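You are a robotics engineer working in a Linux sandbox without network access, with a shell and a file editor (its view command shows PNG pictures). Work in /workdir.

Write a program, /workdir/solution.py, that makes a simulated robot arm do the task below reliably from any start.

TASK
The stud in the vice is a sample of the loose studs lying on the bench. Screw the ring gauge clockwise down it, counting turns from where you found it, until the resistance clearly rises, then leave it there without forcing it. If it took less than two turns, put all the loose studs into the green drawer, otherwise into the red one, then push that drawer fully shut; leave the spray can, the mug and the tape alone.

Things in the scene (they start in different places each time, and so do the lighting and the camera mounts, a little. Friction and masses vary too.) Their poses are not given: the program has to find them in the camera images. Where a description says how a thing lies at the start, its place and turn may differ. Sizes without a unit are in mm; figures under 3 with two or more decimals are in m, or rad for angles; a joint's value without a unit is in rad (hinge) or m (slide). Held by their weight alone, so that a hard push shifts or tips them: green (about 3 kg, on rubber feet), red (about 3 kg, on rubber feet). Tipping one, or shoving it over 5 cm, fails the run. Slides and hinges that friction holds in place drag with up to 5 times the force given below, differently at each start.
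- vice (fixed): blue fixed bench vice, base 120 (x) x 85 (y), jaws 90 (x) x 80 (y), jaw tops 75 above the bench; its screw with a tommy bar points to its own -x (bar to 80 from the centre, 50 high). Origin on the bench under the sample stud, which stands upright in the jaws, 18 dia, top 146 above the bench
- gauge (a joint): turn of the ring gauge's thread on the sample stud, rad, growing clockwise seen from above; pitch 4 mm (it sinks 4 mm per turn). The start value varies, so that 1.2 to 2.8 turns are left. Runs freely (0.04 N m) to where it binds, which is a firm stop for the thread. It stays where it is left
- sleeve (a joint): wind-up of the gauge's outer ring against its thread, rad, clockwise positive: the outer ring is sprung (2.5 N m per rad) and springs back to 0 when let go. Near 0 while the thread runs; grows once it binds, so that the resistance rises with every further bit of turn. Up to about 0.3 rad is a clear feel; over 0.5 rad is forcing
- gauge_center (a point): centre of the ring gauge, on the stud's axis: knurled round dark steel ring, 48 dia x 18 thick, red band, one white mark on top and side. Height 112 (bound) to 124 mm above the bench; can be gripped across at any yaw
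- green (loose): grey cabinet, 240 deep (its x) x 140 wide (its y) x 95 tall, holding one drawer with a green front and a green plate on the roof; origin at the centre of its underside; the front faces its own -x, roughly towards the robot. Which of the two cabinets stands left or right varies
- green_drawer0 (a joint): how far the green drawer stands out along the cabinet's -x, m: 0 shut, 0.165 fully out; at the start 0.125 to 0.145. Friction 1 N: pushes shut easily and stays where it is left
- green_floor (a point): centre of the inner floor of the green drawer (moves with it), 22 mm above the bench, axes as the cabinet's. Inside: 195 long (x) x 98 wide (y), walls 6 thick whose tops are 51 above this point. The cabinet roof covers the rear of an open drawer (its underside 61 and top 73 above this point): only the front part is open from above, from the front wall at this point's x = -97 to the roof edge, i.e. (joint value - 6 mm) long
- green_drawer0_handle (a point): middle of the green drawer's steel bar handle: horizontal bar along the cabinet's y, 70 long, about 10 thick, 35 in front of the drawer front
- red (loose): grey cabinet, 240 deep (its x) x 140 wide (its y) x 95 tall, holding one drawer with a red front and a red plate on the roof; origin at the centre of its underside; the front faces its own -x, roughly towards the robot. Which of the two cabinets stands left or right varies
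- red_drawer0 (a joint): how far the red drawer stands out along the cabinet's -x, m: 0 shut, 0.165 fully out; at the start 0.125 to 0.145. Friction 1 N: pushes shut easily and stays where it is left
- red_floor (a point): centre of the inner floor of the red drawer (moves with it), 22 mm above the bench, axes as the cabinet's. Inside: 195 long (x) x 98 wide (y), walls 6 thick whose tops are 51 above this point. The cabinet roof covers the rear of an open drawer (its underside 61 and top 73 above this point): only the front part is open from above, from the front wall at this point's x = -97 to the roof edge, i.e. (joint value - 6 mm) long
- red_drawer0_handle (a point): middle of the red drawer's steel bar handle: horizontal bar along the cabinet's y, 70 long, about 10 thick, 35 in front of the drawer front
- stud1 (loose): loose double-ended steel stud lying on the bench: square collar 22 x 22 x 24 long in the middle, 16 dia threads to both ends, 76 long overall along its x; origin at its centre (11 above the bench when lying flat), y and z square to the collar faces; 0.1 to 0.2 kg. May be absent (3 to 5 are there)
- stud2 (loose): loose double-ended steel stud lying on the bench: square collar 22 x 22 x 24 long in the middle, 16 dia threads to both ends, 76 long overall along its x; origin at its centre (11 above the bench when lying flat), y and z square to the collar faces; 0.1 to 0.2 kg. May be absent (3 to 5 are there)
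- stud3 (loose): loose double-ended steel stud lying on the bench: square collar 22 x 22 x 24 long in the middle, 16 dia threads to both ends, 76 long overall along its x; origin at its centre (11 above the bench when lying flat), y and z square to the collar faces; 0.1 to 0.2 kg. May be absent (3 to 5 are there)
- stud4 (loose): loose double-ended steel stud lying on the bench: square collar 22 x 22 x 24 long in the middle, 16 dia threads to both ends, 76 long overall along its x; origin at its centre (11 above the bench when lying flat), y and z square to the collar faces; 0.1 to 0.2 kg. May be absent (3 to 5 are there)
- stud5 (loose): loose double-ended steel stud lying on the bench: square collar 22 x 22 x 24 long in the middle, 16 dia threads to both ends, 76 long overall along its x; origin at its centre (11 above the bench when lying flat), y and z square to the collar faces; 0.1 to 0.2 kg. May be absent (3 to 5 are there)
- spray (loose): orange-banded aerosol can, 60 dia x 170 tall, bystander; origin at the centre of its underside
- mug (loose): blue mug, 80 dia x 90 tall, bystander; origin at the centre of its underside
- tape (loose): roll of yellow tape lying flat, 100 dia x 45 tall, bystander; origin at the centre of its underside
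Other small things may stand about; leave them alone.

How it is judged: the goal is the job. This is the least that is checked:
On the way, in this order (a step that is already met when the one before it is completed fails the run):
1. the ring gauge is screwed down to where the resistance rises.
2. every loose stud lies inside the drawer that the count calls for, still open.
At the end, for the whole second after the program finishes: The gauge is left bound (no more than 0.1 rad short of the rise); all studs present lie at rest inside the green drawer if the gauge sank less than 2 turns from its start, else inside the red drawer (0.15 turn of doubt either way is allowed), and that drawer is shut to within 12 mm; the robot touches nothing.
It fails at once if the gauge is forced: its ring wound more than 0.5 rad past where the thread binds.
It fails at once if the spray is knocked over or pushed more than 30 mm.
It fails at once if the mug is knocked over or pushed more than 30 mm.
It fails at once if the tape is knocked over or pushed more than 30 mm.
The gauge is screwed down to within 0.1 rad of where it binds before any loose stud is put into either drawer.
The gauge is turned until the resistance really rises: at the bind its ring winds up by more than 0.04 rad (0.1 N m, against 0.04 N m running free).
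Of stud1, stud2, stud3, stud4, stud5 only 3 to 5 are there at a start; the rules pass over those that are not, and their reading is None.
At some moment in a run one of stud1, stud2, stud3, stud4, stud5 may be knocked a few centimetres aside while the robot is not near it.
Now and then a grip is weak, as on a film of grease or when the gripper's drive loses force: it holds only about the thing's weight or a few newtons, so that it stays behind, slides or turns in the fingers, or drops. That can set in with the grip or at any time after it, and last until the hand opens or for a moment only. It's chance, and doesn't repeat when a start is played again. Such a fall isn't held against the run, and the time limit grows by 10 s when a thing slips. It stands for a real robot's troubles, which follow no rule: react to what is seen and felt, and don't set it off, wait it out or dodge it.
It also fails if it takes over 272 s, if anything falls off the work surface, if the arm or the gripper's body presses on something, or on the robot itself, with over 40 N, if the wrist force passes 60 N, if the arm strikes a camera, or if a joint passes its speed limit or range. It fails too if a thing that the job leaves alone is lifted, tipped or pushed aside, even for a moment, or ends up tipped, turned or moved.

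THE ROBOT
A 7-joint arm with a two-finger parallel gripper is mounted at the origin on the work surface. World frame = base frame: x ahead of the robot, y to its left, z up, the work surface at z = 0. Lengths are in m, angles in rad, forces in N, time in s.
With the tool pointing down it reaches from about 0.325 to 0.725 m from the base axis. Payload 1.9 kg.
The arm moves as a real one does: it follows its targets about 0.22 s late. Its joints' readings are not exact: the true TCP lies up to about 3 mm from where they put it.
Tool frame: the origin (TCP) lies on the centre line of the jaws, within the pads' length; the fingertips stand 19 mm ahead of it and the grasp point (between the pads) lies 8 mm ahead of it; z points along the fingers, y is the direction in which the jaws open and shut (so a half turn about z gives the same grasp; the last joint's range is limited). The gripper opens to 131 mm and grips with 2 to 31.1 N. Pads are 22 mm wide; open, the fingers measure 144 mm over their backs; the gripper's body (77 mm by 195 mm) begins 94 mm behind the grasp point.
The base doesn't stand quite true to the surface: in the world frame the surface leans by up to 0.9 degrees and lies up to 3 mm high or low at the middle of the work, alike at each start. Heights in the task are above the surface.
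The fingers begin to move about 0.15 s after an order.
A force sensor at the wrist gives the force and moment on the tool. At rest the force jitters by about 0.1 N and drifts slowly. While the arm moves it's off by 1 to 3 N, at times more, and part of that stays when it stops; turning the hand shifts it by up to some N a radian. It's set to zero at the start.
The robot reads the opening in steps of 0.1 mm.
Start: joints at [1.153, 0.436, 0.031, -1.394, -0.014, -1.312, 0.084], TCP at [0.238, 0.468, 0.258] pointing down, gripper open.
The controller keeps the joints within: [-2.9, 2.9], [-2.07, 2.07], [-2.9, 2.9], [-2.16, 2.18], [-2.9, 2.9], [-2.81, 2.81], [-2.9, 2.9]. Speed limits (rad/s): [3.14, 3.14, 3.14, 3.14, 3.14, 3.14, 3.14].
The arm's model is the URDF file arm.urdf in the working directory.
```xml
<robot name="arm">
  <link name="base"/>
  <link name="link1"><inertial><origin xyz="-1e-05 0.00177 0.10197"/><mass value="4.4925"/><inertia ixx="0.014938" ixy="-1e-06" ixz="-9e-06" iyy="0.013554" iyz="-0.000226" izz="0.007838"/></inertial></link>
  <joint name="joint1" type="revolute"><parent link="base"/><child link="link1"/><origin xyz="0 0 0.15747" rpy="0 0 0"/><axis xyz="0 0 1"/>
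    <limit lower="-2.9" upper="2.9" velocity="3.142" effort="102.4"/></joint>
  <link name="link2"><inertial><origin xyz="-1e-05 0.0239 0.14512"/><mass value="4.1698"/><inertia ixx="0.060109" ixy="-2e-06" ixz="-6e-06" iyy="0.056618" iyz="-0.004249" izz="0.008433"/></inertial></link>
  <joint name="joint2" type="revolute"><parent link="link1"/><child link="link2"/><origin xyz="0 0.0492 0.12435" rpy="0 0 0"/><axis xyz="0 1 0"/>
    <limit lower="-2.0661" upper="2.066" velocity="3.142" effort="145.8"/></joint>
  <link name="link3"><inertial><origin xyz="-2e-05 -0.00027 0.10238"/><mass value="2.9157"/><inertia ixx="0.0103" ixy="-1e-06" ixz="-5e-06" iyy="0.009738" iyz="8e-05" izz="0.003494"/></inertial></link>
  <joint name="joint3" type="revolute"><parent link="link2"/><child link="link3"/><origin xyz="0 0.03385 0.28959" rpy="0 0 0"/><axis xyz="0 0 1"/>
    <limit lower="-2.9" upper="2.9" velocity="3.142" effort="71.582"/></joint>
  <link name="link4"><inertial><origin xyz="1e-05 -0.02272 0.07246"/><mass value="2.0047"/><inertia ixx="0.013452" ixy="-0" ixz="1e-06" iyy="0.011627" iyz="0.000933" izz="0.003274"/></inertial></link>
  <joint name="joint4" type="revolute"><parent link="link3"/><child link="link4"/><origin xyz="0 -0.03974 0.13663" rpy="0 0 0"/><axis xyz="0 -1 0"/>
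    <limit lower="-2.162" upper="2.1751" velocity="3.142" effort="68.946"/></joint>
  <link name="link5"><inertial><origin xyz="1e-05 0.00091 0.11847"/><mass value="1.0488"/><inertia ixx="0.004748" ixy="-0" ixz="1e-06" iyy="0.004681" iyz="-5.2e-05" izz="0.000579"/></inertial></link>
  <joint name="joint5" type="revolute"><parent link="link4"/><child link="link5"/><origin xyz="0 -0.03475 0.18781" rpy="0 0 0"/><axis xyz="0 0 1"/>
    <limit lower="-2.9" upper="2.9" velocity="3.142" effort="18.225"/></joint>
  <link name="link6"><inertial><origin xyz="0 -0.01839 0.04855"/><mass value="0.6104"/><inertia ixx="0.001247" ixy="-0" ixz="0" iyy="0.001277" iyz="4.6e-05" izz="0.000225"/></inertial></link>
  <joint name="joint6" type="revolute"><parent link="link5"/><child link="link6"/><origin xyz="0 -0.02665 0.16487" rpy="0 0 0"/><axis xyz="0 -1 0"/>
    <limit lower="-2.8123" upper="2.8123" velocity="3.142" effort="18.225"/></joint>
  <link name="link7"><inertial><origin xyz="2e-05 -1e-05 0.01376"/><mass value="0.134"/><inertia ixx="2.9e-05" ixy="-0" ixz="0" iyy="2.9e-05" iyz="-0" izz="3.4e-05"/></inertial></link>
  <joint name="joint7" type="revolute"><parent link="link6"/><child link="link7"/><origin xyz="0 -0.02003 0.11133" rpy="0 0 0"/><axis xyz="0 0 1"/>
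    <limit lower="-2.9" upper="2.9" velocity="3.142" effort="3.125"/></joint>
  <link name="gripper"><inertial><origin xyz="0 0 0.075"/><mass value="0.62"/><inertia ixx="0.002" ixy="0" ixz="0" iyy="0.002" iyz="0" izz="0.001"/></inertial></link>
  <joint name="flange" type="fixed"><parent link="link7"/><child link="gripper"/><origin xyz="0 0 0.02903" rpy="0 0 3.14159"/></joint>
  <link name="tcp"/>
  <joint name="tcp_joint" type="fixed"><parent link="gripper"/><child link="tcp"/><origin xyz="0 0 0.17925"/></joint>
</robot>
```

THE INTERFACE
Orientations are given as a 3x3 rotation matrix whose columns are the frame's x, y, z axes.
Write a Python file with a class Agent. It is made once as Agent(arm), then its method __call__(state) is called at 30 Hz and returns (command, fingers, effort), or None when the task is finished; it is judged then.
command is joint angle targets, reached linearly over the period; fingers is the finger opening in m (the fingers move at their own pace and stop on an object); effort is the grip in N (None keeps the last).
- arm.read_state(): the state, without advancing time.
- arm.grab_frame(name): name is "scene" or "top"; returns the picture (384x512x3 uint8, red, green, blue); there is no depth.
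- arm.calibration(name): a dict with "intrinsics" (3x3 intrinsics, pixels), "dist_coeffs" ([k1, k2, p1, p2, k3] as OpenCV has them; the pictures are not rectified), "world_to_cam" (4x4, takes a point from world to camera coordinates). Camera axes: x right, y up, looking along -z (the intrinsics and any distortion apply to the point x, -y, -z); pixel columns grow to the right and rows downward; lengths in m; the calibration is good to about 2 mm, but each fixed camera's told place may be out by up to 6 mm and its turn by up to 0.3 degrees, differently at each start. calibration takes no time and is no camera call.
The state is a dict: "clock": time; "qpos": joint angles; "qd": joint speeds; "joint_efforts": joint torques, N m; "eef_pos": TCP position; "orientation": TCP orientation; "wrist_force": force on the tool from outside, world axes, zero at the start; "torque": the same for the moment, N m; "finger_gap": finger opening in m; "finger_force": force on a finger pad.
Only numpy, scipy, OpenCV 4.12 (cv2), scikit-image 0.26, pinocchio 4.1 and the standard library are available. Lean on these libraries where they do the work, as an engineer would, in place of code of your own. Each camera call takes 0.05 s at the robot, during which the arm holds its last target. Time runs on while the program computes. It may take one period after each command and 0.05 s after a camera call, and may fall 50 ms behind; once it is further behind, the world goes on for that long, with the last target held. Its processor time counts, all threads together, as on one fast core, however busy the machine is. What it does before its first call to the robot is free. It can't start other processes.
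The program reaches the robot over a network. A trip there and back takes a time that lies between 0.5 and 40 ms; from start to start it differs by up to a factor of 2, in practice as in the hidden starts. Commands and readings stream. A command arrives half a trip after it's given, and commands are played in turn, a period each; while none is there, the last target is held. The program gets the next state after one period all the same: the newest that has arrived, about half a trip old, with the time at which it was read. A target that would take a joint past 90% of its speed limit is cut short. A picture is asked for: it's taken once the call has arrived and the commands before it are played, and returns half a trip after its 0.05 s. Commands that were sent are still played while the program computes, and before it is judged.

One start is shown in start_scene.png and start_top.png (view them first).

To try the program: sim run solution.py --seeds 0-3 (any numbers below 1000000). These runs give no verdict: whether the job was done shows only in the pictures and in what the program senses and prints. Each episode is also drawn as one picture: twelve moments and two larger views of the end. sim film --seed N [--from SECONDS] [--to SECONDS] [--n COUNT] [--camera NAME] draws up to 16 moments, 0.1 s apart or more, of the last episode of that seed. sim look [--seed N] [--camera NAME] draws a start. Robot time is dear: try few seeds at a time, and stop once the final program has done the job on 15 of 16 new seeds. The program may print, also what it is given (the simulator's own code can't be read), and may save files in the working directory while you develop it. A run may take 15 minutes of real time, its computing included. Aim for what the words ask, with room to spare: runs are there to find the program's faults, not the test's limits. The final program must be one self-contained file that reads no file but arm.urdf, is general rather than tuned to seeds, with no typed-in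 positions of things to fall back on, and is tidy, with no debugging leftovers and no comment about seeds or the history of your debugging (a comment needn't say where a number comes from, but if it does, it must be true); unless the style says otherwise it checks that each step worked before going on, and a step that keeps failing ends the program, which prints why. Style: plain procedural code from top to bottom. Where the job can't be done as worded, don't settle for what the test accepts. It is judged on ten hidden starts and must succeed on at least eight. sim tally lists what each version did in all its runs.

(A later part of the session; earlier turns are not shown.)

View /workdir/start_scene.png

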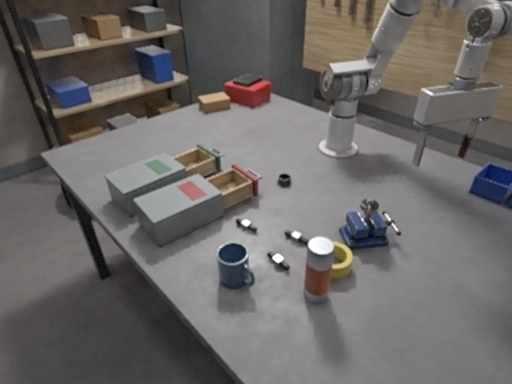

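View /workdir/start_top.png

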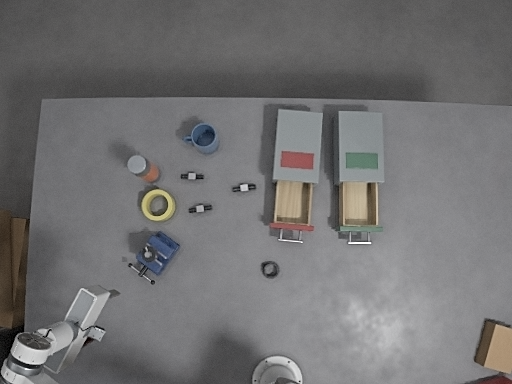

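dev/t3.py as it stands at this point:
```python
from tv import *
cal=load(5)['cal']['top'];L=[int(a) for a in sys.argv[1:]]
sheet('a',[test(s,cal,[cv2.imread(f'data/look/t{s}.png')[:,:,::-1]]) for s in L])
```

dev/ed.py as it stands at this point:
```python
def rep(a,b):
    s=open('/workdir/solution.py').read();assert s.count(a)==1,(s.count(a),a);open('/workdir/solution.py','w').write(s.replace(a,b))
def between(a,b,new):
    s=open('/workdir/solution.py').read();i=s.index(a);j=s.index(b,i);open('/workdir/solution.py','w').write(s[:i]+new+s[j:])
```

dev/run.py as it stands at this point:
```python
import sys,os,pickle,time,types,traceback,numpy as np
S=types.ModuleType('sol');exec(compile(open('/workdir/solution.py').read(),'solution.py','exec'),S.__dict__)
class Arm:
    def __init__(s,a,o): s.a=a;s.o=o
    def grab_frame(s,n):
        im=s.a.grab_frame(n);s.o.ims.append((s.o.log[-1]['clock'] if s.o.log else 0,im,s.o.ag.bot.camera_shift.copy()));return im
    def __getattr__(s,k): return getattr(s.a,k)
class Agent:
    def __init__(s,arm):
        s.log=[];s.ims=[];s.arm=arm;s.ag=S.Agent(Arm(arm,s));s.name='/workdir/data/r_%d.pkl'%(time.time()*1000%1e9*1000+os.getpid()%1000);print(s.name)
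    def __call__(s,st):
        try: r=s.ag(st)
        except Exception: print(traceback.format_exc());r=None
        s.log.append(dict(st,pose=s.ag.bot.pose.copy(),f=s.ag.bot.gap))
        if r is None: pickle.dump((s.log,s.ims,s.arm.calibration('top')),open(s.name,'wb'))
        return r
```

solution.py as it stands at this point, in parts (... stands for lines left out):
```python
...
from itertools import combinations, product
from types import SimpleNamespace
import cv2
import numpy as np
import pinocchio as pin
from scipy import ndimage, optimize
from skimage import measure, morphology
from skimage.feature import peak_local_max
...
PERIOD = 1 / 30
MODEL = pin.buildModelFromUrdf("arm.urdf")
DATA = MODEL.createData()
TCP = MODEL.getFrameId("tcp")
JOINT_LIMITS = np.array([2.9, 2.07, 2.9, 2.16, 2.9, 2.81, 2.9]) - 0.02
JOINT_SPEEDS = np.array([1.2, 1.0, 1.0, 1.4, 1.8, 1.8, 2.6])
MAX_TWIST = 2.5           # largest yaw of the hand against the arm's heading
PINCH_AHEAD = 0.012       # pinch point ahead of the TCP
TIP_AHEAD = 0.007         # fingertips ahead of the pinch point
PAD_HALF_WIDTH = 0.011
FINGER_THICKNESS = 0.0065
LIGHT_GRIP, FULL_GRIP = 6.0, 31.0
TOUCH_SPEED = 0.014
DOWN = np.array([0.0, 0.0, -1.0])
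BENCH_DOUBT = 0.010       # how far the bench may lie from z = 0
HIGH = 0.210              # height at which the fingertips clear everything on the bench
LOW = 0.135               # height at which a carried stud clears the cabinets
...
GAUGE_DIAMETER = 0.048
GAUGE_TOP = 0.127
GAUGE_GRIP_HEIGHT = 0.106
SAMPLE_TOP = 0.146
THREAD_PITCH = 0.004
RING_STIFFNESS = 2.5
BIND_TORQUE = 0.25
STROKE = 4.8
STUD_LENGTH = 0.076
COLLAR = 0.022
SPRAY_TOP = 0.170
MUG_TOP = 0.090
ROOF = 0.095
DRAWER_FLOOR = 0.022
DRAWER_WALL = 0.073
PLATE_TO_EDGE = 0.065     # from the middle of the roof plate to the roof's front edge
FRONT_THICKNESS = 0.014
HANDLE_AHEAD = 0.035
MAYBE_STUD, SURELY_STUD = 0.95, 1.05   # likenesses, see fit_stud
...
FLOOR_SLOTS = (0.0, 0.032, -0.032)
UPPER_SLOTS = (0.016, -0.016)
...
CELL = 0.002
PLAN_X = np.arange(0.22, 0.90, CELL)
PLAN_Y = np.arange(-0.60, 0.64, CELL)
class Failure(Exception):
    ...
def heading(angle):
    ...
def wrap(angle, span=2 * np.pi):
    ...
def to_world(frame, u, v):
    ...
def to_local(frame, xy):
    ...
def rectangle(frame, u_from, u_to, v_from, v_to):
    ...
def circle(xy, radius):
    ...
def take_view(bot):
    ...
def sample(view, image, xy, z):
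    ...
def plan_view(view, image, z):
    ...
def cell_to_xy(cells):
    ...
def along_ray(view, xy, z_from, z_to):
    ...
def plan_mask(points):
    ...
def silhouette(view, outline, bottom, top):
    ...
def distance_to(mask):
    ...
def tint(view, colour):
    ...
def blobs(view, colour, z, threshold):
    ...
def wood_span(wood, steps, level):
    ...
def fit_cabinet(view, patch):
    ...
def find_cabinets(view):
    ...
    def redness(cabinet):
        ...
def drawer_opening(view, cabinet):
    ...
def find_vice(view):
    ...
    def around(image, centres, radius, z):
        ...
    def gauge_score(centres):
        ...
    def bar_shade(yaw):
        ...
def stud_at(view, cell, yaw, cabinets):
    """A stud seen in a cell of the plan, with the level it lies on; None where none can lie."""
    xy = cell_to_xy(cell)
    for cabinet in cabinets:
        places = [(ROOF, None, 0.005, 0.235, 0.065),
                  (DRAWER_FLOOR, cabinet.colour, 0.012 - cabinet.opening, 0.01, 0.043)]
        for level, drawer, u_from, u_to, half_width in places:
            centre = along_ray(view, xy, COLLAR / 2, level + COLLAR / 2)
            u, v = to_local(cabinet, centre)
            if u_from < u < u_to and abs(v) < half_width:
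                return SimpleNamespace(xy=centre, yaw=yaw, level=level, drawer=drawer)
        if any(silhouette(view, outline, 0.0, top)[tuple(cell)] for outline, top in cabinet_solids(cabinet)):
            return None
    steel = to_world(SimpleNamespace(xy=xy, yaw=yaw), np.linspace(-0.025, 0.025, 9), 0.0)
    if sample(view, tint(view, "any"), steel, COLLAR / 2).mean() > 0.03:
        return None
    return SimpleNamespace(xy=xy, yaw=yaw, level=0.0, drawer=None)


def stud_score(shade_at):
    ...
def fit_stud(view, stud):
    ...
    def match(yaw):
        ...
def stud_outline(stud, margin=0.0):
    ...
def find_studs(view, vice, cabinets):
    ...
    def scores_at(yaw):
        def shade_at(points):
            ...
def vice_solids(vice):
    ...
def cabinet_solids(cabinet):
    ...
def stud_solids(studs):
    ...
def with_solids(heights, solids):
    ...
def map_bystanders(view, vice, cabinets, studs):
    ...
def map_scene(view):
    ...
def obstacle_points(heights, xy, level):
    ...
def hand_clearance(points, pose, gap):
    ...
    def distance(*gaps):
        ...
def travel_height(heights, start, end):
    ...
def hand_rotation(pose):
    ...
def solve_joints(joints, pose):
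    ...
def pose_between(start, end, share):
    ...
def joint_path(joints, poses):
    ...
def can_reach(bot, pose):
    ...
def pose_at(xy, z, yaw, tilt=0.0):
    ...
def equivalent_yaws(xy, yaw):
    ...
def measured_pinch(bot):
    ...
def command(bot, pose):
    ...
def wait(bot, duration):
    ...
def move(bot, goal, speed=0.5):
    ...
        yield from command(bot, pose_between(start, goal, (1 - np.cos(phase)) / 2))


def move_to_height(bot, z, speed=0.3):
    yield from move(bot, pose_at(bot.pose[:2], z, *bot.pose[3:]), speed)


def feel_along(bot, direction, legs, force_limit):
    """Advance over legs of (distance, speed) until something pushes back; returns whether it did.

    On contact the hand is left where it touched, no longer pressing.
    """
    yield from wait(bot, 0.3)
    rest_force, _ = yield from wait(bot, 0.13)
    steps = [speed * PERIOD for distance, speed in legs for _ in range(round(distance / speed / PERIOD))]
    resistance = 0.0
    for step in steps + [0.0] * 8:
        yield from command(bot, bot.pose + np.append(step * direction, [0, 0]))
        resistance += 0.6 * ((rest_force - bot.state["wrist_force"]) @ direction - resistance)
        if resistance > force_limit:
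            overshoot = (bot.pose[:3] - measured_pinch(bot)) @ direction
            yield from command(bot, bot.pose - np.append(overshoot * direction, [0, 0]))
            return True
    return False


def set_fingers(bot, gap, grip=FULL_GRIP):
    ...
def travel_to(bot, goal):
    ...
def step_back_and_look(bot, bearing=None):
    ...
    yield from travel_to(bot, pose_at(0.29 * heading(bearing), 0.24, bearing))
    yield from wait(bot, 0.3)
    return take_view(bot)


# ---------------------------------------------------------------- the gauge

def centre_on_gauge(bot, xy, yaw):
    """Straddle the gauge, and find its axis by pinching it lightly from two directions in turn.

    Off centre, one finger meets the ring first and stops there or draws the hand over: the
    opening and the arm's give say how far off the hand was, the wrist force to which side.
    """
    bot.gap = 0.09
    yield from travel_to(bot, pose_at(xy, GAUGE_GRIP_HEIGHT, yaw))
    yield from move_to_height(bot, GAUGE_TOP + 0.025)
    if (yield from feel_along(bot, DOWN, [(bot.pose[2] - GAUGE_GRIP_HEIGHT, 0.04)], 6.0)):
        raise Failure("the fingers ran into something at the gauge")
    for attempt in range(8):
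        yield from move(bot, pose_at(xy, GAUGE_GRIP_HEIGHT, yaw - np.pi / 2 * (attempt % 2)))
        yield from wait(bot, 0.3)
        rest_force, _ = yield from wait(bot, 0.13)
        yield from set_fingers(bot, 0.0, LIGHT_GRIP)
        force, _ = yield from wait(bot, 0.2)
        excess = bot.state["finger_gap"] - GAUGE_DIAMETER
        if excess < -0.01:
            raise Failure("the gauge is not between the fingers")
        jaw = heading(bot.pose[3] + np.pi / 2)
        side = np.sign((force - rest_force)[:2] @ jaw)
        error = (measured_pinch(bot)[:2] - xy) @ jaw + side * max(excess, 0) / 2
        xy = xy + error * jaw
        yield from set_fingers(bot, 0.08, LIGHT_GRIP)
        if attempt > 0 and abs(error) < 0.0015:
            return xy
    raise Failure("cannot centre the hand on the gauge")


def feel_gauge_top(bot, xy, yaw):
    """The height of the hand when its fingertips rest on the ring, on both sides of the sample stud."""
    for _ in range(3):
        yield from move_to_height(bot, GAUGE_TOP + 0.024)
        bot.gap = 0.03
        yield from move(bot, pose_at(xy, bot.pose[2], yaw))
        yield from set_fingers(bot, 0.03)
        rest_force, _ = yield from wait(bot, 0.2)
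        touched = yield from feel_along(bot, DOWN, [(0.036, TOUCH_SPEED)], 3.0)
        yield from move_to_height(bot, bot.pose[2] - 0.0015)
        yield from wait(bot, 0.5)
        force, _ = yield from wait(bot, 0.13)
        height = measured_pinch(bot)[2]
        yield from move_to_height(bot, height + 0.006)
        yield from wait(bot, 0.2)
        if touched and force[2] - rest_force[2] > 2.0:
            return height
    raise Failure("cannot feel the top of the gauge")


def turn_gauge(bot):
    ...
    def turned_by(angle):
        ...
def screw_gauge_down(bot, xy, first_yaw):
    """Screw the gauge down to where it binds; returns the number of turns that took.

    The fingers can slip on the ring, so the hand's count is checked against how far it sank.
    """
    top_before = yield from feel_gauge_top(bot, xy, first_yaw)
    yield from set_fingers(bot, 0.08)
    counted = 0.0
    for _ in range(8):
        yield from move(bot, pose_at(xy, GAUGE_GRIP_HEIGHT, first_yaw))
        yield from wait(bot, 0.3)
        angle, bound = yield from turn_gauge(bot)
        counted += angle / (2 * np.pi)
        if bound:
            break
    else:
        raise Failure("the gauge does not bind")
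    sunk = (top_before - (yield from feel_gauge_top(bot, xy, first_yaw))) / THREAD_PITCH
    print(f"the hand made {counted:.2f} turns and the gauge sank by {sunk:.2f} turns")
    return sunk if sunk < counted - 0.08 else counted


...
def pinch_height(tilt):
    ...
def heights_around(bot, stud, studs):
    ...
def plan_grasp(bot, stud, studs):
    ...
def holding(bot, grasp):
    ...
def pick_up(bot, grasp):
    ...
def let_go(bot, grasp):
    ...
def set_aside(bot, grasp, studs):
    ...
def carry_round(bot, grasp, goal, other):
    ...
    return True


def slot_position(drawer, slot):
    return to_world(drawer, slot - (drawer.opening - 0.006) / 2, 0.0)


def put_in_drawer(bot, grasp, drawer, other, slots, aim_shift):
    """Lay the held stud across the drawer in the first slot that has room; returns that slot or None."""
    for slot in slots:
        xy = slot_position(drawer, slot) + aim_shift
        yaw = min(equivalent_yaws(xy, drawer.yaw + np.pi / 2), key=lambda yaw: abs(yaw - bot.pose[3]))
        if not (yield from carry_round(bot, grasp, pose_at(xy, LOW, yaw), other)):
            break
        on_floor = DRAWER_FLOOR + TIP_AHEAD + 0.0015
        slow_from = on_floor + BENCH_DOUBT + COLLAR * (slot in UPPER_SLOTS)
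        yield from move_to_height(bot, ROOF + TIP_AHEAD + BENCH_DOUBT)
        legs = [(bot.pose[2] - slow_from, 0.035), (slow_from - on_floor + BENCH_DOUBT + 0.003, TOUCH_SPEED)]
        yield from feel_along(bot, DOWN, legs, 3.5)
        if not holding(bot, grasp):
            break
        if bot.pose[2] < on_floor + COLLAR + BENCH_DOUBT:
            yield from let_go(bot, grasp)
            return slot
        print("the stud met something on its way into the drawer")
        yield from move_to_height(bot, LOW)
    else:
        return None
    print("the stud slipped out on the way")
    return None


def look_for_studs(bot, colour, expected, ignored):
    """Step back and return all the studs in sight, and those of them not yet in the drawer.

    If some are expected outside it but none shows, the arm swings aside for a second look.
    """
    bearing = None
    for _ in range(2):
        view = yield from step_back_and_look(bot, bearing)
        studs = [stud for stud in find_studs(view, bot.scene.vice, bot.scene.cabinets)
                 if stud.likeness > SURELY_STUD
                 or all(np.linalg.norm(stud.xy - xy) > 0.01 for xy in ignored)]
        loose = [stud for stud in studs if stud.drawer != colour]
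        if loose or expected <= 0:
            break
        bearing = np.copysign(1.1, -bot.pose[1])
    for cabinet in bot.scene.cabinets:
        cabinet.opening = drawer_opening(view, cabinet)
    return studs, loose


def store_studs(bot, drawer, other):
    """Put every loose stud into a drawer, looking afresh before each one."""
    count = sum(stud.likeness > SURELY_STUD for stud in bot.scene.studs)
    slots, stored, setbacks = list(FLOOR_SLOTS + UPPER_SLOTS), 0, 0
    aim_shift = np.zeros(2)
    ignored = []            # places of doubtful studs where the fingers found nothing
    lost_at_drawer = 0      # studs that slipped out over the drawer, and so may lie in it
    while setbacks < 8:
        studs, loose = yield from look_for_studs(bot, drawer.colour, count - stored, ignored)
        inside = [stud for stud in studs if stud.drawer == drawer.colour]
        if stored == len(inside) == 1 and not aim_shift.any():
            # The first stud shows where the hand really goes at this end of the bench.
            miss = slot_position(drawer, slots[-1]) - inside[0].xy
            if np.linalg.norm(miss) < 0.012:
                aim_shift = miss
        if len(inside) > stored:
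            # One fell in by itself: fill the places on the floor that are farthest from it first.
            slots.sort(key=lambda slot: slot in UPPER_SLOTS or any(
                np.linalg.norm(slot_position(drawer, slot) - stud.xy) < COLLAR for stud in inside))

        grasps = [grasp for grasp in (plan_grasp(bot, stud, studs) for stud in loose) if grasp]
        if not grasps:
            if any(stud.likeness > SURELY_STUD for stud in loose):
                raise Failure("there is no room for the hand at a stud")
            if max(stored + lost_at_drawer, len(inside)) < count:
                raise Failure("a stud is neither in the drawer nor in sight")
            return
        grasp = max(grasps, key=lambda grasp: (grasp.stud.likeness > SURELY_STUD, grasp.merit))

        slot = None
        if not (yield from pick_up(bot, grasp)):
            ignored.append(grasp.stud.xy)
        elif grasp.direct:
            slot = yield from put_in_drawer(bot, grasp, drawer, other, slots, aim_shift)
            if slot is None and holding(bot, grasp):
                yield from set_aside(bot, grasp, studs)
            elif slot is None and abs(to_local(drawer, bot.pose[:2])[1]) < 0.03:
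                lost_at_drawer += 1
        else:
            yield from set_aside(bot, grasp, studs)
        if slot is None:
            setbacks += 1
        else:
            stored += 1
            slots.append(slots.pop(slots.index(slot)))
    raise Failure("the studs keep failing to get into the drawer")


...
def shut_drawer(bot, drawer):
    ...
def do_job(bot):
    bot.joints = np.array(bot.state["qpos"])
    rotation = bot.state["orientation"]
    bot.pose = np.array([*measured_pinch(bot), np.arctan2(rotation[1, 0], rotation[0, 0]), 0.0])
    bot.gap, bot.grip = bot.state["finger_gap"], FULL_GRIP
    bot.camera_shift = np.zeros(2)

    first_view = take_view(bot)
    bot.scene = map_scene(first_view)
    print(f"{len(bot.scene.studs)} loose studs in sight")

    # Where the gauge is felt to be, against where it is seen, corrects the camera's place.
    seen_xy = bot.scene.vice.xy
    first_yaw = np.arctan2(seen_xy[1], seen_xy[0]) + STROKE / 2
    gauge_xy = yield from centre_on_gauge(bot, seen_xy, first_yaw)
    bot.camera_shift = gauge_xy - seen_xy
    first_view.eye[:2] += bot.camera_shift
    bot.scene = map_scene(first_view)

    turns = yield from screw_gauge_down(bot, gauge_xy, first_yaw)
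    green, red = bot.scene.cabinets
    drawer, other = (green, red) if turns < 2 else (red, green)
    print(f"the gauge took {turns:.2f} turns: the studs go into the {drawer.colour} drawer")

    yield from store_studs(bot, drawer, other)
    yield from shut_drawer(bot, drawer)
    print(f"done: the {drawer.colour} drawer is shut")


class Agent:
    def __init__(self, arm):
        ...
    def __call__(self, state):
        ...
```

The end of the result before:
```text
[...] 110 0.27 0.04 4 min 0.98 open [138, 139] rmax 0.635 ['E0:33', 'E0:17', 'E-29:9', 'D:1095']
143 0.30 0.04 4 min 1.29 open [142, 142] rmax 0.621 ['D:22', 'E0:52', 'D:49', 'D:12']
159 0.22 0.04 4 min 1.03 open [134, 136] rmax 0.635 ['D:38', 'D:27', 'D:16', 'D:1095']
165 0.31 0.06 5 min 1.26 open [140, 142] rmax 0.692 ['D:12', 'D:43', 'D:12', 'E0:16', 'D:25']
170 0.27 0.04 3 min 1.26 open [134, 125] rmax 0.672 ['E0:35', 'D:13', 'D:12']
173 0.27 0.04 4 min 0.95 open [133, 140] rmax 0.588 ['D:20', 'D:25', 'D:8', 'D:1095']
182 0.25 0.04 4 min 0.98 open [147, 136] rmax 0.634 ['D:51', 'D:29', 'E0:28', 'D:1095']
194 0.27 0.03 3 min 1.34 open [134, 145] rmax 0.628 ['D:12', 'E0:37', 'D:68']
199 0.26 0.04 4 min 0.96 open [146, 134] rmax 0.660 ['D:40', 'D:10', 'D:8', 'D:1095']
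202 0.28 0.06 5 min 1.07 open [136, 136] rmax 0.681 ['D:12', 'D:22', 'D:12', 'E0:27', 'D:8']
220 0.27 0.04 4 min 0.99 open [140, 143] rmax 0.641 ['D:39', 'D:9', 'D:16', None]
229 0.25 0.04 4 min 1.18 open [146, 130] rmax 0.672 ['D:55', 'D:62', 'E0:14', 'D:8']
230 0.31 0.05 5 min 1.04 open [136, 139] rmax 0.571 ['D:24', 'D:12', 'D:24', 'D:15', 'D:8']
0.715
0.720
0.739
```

```bash
cd /workdir/dev; python3 t3.py 110 159 173 182 199 220 230 202 229 >/dev/null
```

View /workdir/pics/a.png

View /workdir/pics/l1.png

View /workdir/pics/l2.png

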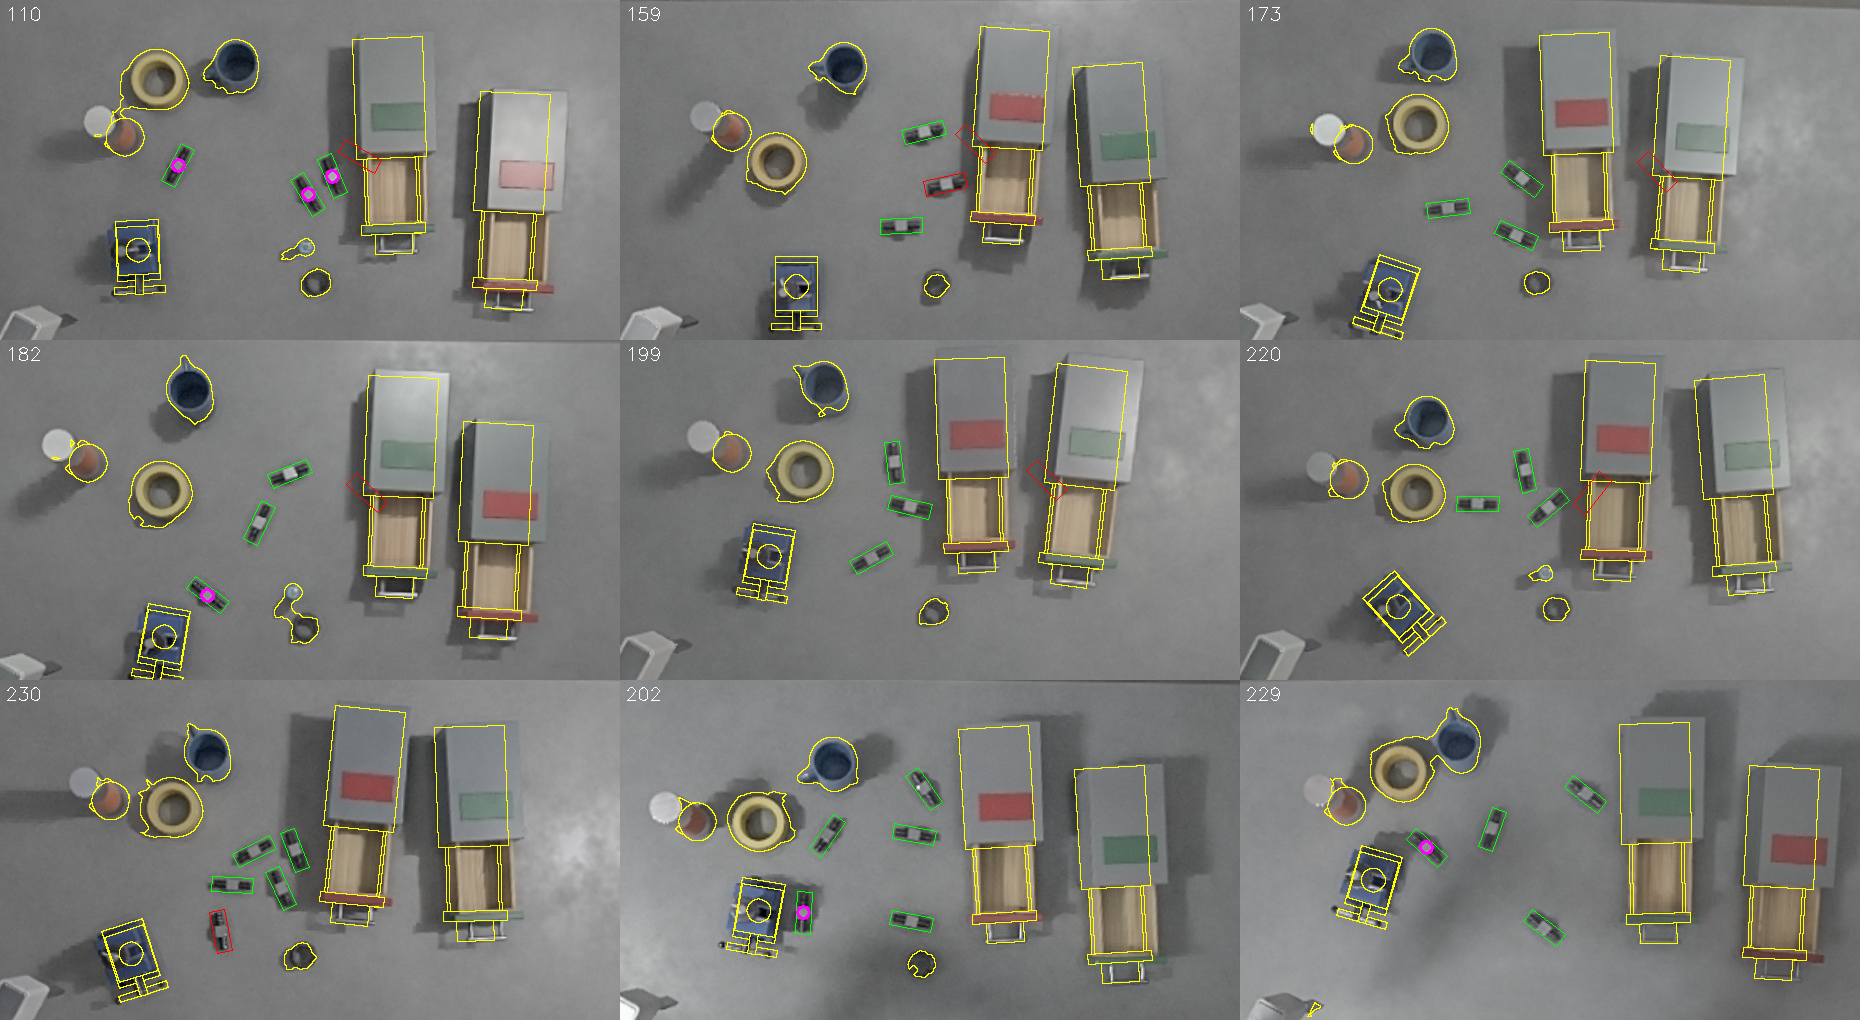

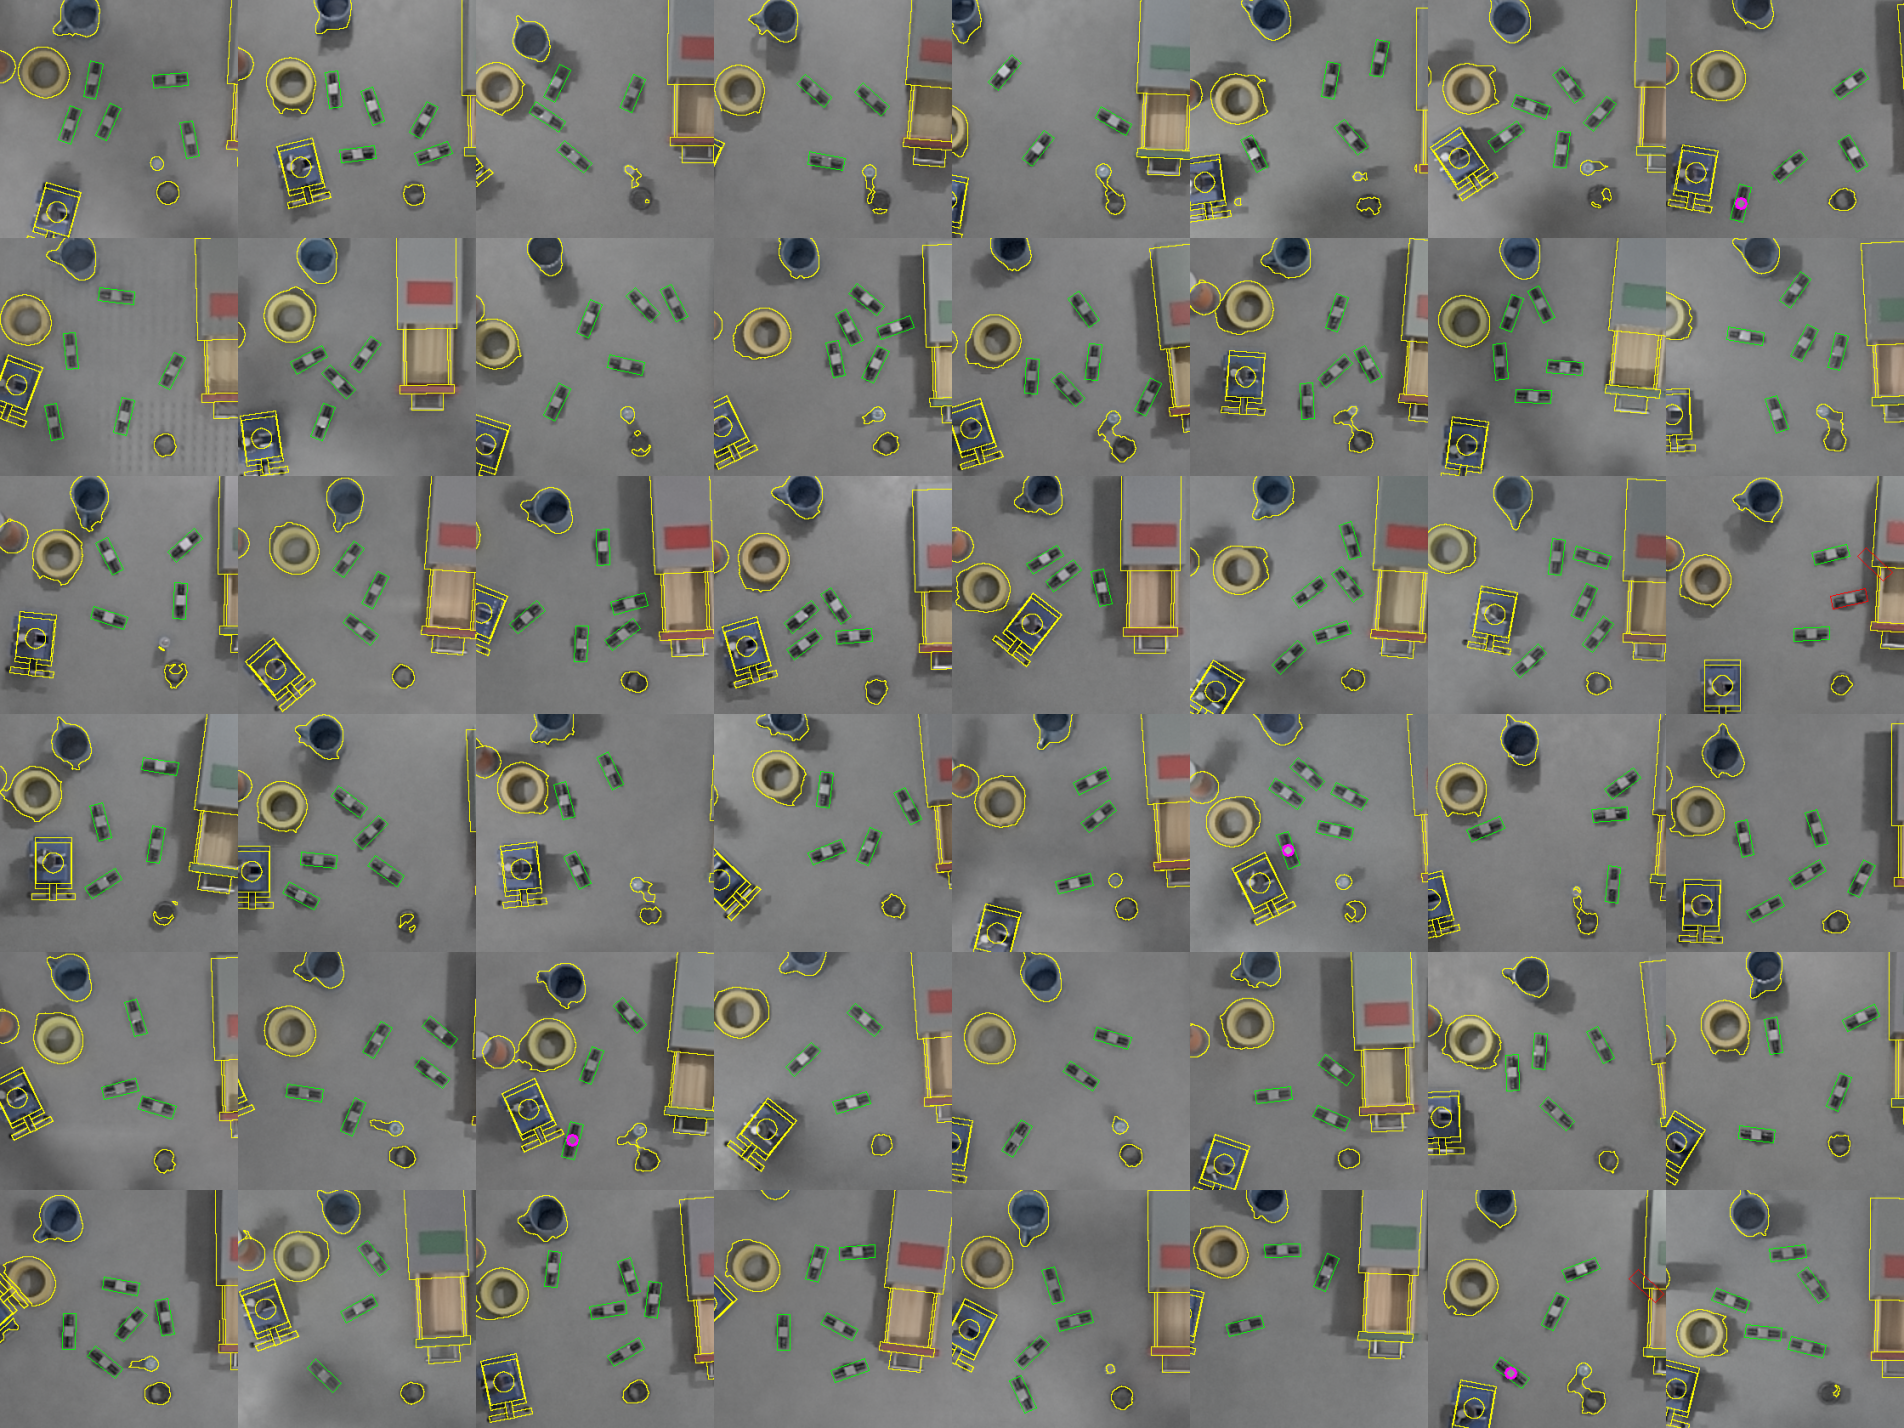

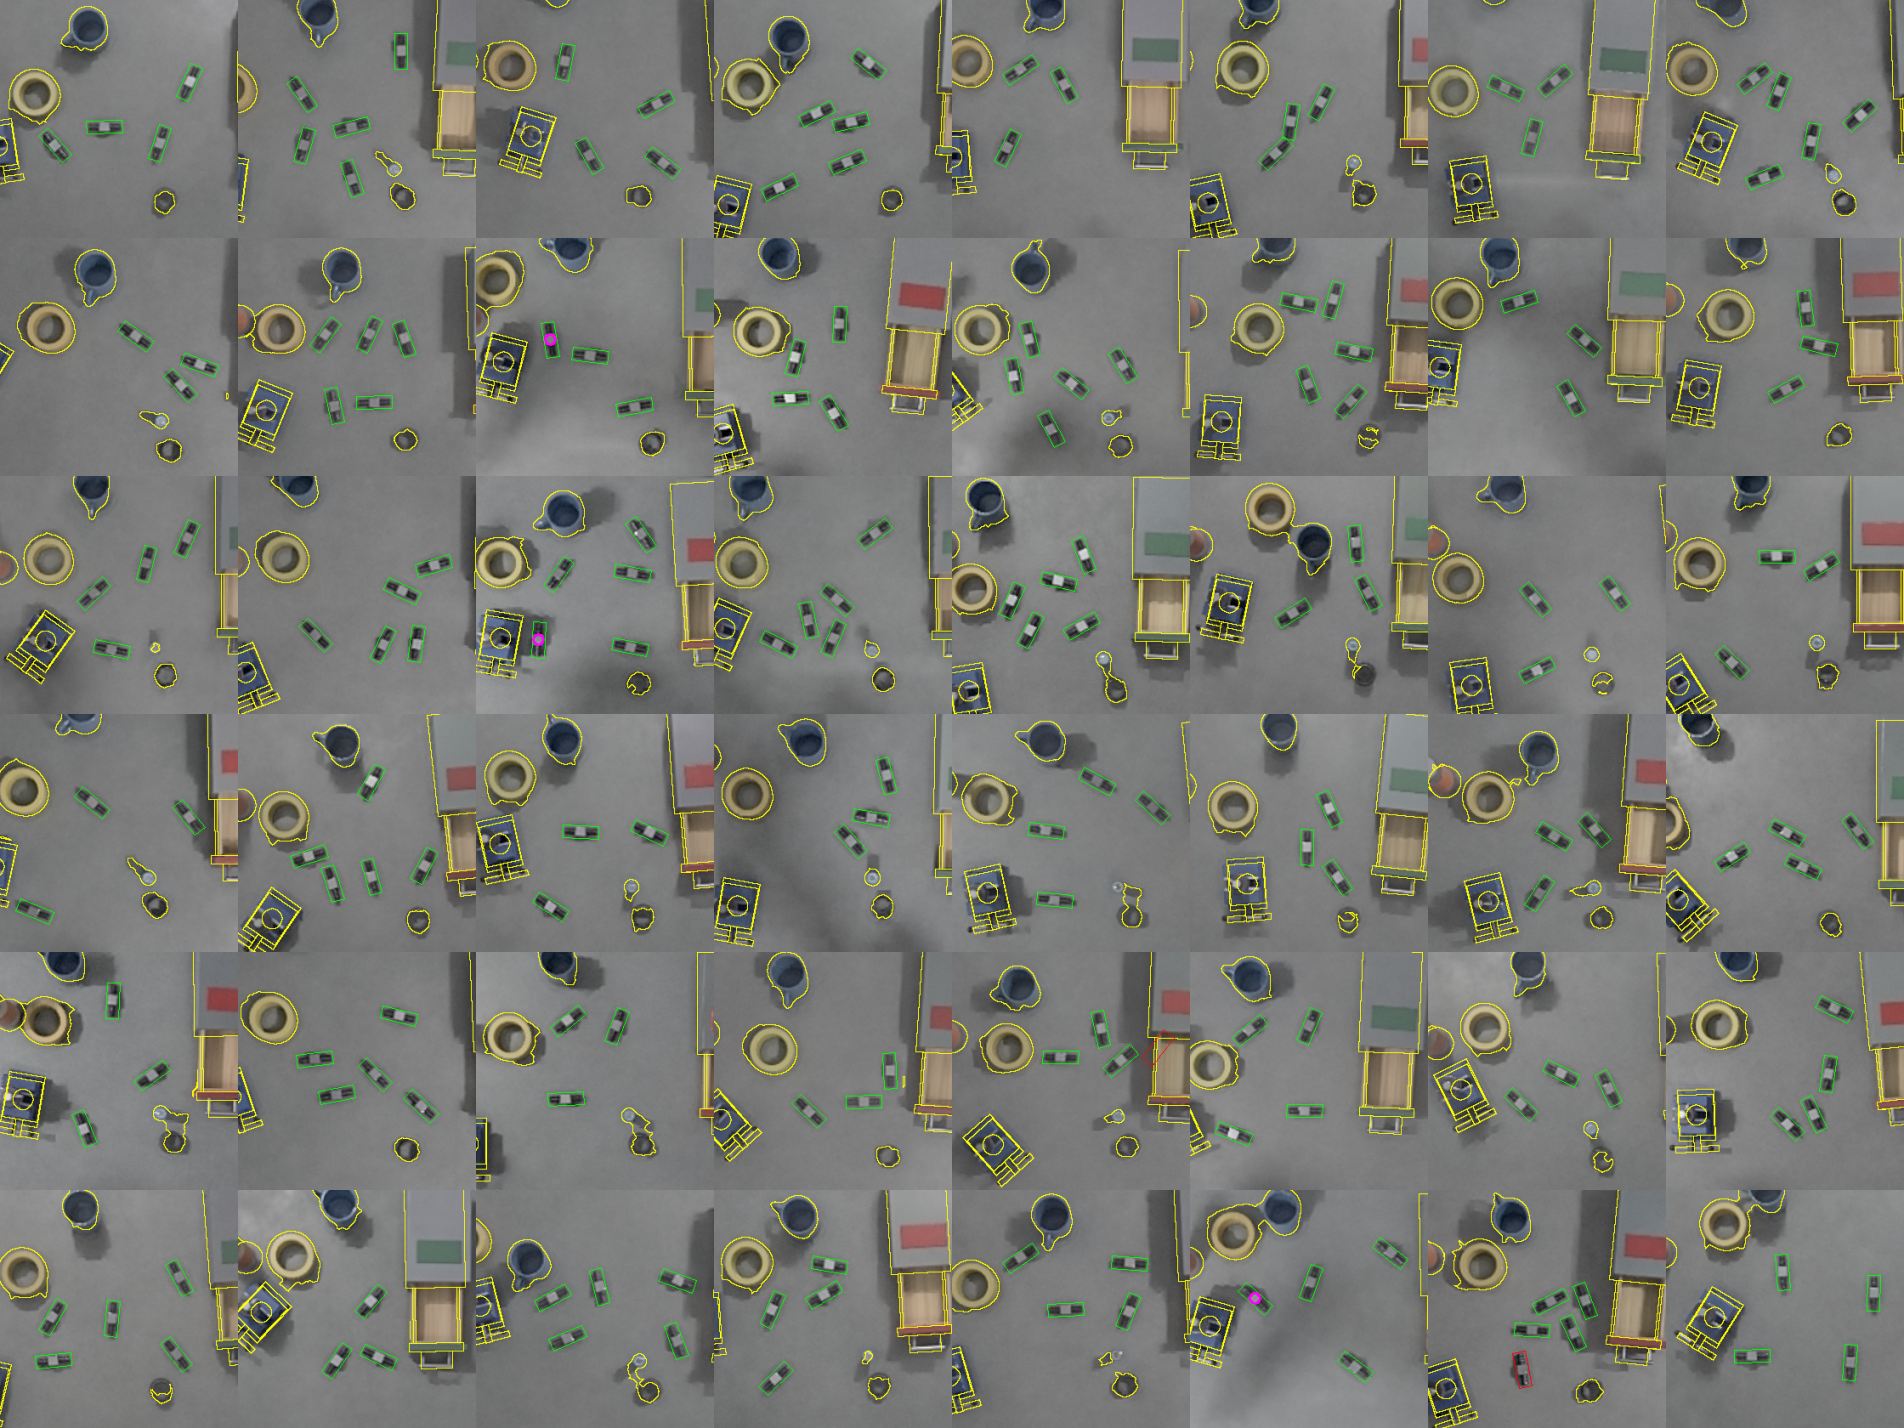

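```bash
cd /workdir/dev; python3 - <<'E'
from ed import *
rep('''        places = [(ROOF, None, 0.005, 0.235, 0.065),
                  (DRAWER_FLOOR, cabinet.colour, 0.012 - cabinet.opening, 0.01, 0.043)]
''','''        reach_across = STUD_LENGTH / 2 * abs(np.sin(yaw - cabinet.yaw))
        places = [(ROOF, None, 0.012, 0.228, 0.055),
                  (DRAWER_FLOOR, cabinet.colour, 0.012 - cabinet.opening, 0.0, min(0.055 - reach_across, 0.043))]
''')
E
python3 tv.py > out.txt 2>&1;grep -E "FAIL|None|min 0|min 1.0[0-5]|:1095|Error|Warn" out.txt
cat >> run.py <<'E'
r4=lambda x,k=1e3:np.round(np.array(x)*k,1).tolist()
def trace(name,fmt):
    f=getattr(S,name)
    def g(bot,*a,**k):
        r=yield from f(bot,*a,**k)
        m=fmt(bot,r,*a)
        if m: print('  [%.1f] %s %s'%(bot.state['clock'],name,m))
        return r
    setattr(S,name,g)
trace('centre_on_gauge',lambda b,r,xy,y:'shift %s'%r4(r-xy))
trace('feel_gauge_top',lambda b,r,*a:str(r4(r)))
trace('feel_along',lambda b,r,d,legs,lim:('miss z=%s'%r4(b.pose[2]) if not r and lim<5 else '') or ('push %s %s'%(r,r4(b.pose[:2])) if lim==10 else ''))
trace('pick_up',lambda b,r,g:'%s %s gap %d clr %d like %.2f'%(r,np.round(g.pose,3).tolist(),g.gap*1e3,g.clearance*1e3,g.stud.likeness))
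trace('put_in_drawer',lambda b,r,g,d,o,sl,sh:'%s z=%s shift %s open %s'%(r,r4(b.pose[2]-.0305),r4(sh),r4(d.opening)))
trace('look_for_studs',lambda b,r,*a:'loose %d in %s'%(len(r[1]),[r4(S.to_local([c for c in b.scene.cabinets if c.colour==s.drawer][0],s.xy)) for s in r[0] if s.drawer]))
E
cd ..; time sim run dev/run.py --seeds 0-2
```

```text
159 0.20 0.03 3 min 1.05 open [134, 136] rmax 0.635 ['D:48', 'D:27', 'D:16']
230 0.30 0.06 5 min 1.04 open [136, 139] rmax 0.571 ['D:24', 'D:12', 'D:24', 'D:15', 'D:8']
seed 0: ran (134.67 s, 1.84 s of it while the program computed)
  peaks (forces smoothed over 0.04 s; joint_speed as a share of its limit): {'wrist_N': 14.5, 'joint_speed': 0.82}
  printed:
    /workdir/data/r_223225064561.pkl
    4 loose studs in sight
      [11.4] centre_on_gauge shift [-7.1, -2.3]
      [15.5] feel_gauge_top 141.8
    the resistance rose to 0.30 N m
      [64.8] feel_gauge_top 130.9
    the hand made 2.76 turns and the gauge sank by 2.74 turns
    the gauge took 2.76 turns: the studs go into the red drawer
      [67.0] look_for_studs loose 4 in []
      [72.5] pick_up True [0.408, 0.225, 0.007, 1.12, 0.0] gap 41 clr 31 like 1.23
      [78.2] put_in_drawer 0.0 z=0.1 shift [0.0, 0.0] open 129.5
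      [80.3] look_for_studs loose 3 in [[-63.8, -0.0]]
      [86.1] pick_up True [0.512, 0.151, 0.007, 0.742, 0.0] gap 41 clr 62 like 1.10
      [91.8] put_in_drawer 0.032 z=-3.1 shift [2.3, -0.1] open 129.0
      [94.0] look_for_studs loose 2 in [[-62.8, 0.0], [-29.3, -0.2]]
      [99.7] pick_up True [0.434, 0.097, 0.007, -0.573, 0.0] gap 41 clr 12 like 1.28
      [105.2] put_in_drawer -0.032 z=-2.9 shift [2.3, -0.1] open 129.0
      [107.2] look_for_studs loose 1 in [[-61.7, -0.9], [-29.3, -0.2], [-93.1, -3.6]]
      [113.9] pick_up True [0.66, 0.06, 0.007, 0.006, 0.0] gap 41 clr 8 like 1.27
      [119.0] put_in_drawer 0.016 z=18.6 shift [2.3, -0.1] open 128.5
      [121.2] look_for_studs loose 0 in [[-64.8, -0.1], [-39.9, -4.9], [-93.0, -3.5]]
      [130.8] feel_along push True [547.6, -82.5]
    done: the red drawer is shut
seed 1: ran (143.07 s, 1.97 s of it while the program computed)
  peaks (forces smoothed over 0.04 s; joint_speed as a share of its limit): {'wrist_N': 14.32, 'joint_speed': 0.82}
  printed:
    /workdir/data/r_223225065932.pkl
    5 loose studs in sight
      [11.3] centre_on_gauge shift [2.8, -7.4]
      [15.8] feel_gauge_top 137.1
    the resistance rose to 0.33 N m
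      [48.0] feel_gauge_top 131.0
    the hand made 1.55 turns and the gauge sank by 1.54 turns
    the gauge took 1.55 turns: the studs go into the green drawer
      [50.2] look_for_studs loose 5 in []
      [56.8] pick_up True [0.633, 0.207, 0.007, -0.619, 0.0] gap 41 clr 24 like 1.37
      [64.9] put_in_drawer 0.0 z=-6.1 shift [0.0, 0.0] open 130.0
      [67.1] look_for_studs loose 4 in [[-63.4, 2.5]]
      [72.9] pick_up True [0.419, 0.085, 0.007, 1.282, 0.0] gap 41 clr 48 like 1.16
      [80.0] put_in_drawer 0.032 z=-5.6 shift [1.6, -2.5] open 129.5
      [82.4] look_for_studs loose 3 in [[-63.4, 2.5], [-31.0, 0.5]]
      [88.2] pick_up True [0.504, 0.028, 0.007, 0.976, 0.0] gap 41 clr 17 like 1.12
      [95.3] put_in_drawer -0.032 z=-5.6 shift [1.6, -2.5] open 130.0
      [97.6] look_for_studs loose 2 in [[-31.0, 0.5], [-62.4, 2.5], [-93.8, 0.6]]
      [104.5] pick_up True [0.615, 0.294, 0.007, 1.905, 0.0] gap 41 clr 12 like 1.17
      [112.2] put_in_drawer 0.016 z=15.7 shift [1.6, -2.5] open 129.5
      [114.4] look_for_studs loose 1 in [[-64.4, 2.5], [-93.8, 0.6]]
      [120.3] pick_up True [0.434, 0.25, 0.007, 0.016, 0.0] gap 41 clr 11 like 1.26
      [127.1] put_in_drawer -0.016 z=16.6 shift [1.6, -2.5] open 129.5
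      [129.4] look_for_studs loose 0 in [[-29.0, 0.5], [-93.9, 0.6]]
      [139.2] feel_along push True [481.0, -310.9]
    done: the green drawer is shut
seed 2: ran (129.49 s, 1.62 s of it while the program computed)
  peaks (forces smoothed over 0.04 s; joint_speed as a share of its limit): {'wrist_N': 12.31, 'joint_speed': 0.82}
  printed:
    /workdir/data/r_223225112684.pkl
    4 loose studs in sight
      [11.4] centre_on_gauge shift [-8.1, -0.8]
      [15.8] feel_gauge_top 137.0
    the resistance rose to 0.32 N m
      [50.3] feel_gauge_top 130.0
    the hand made 1.74 turns and the gauge sank by 1.73 turns
    the gauge took 1.74 turns: the studs go into the green drawer
      [52.5] look_for_studs loose 4 in []
      [59.1] pick_up True [0.653, 0.032, 0.007, 1.248, 0.0] gap 41 clr 83 like 1.33
      [67.0] put_in_drawer 0.0 z=-6.7 shift [0.0, 0.0] open 136.0
      [69.3] look_for_studs loose 2 in [[-68.2, 2.0]]
      [75.2] pick_up True [0.493, 0.082, 0.007, 1.372, 0.0] gap 41 clr 26 like 1.23
      [82.7] put_in_drawer 0.032 z=-6.4 shift [3.0, -2.2] open 136.0
      [85.0] look_for_studs loose 2 in [[-67.1, 1.1], [-31.8, -0.5]]
      [90.8] pick_up True [0.442, 0.071, 0.007, -0.2, 0.0] gap 41 clr 14 like 1.14
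      [98.1] put_in_drawer -0.032 z=-6.0 shift [3.0, -2.2] open 136.0
      [100.2] look_for_studs loose 1 in [[-96.1, -2.0], [-31.5, 0.0], [-64.4, 1.6]]
      [106.4] pick_up True [0.532, 0.209, 0.007, 0.327, 0.0] gap 41 clr 12 like 1.26
      [113.4] put_in_drawer 0.016 z=15.5 shift [3.0, -2.2] open 135.5
      [115.7] look_for_studs loose 0 in [[-96.1, -2.3]]
      [125.7] feel_along push True [421.2, -374.1]
    done: the green drawer is shut
seed 0 drawn, picture: /workdir/pics/film_20_0.png
seed 1 drawn, picture: /workdir/pics/film_20_1.png
seed 2 drawn, picture: /workdir/pics/film_20_2.png
3 run

real	1m38.462s
user	0m0.023s
sys	0m0.008s
```

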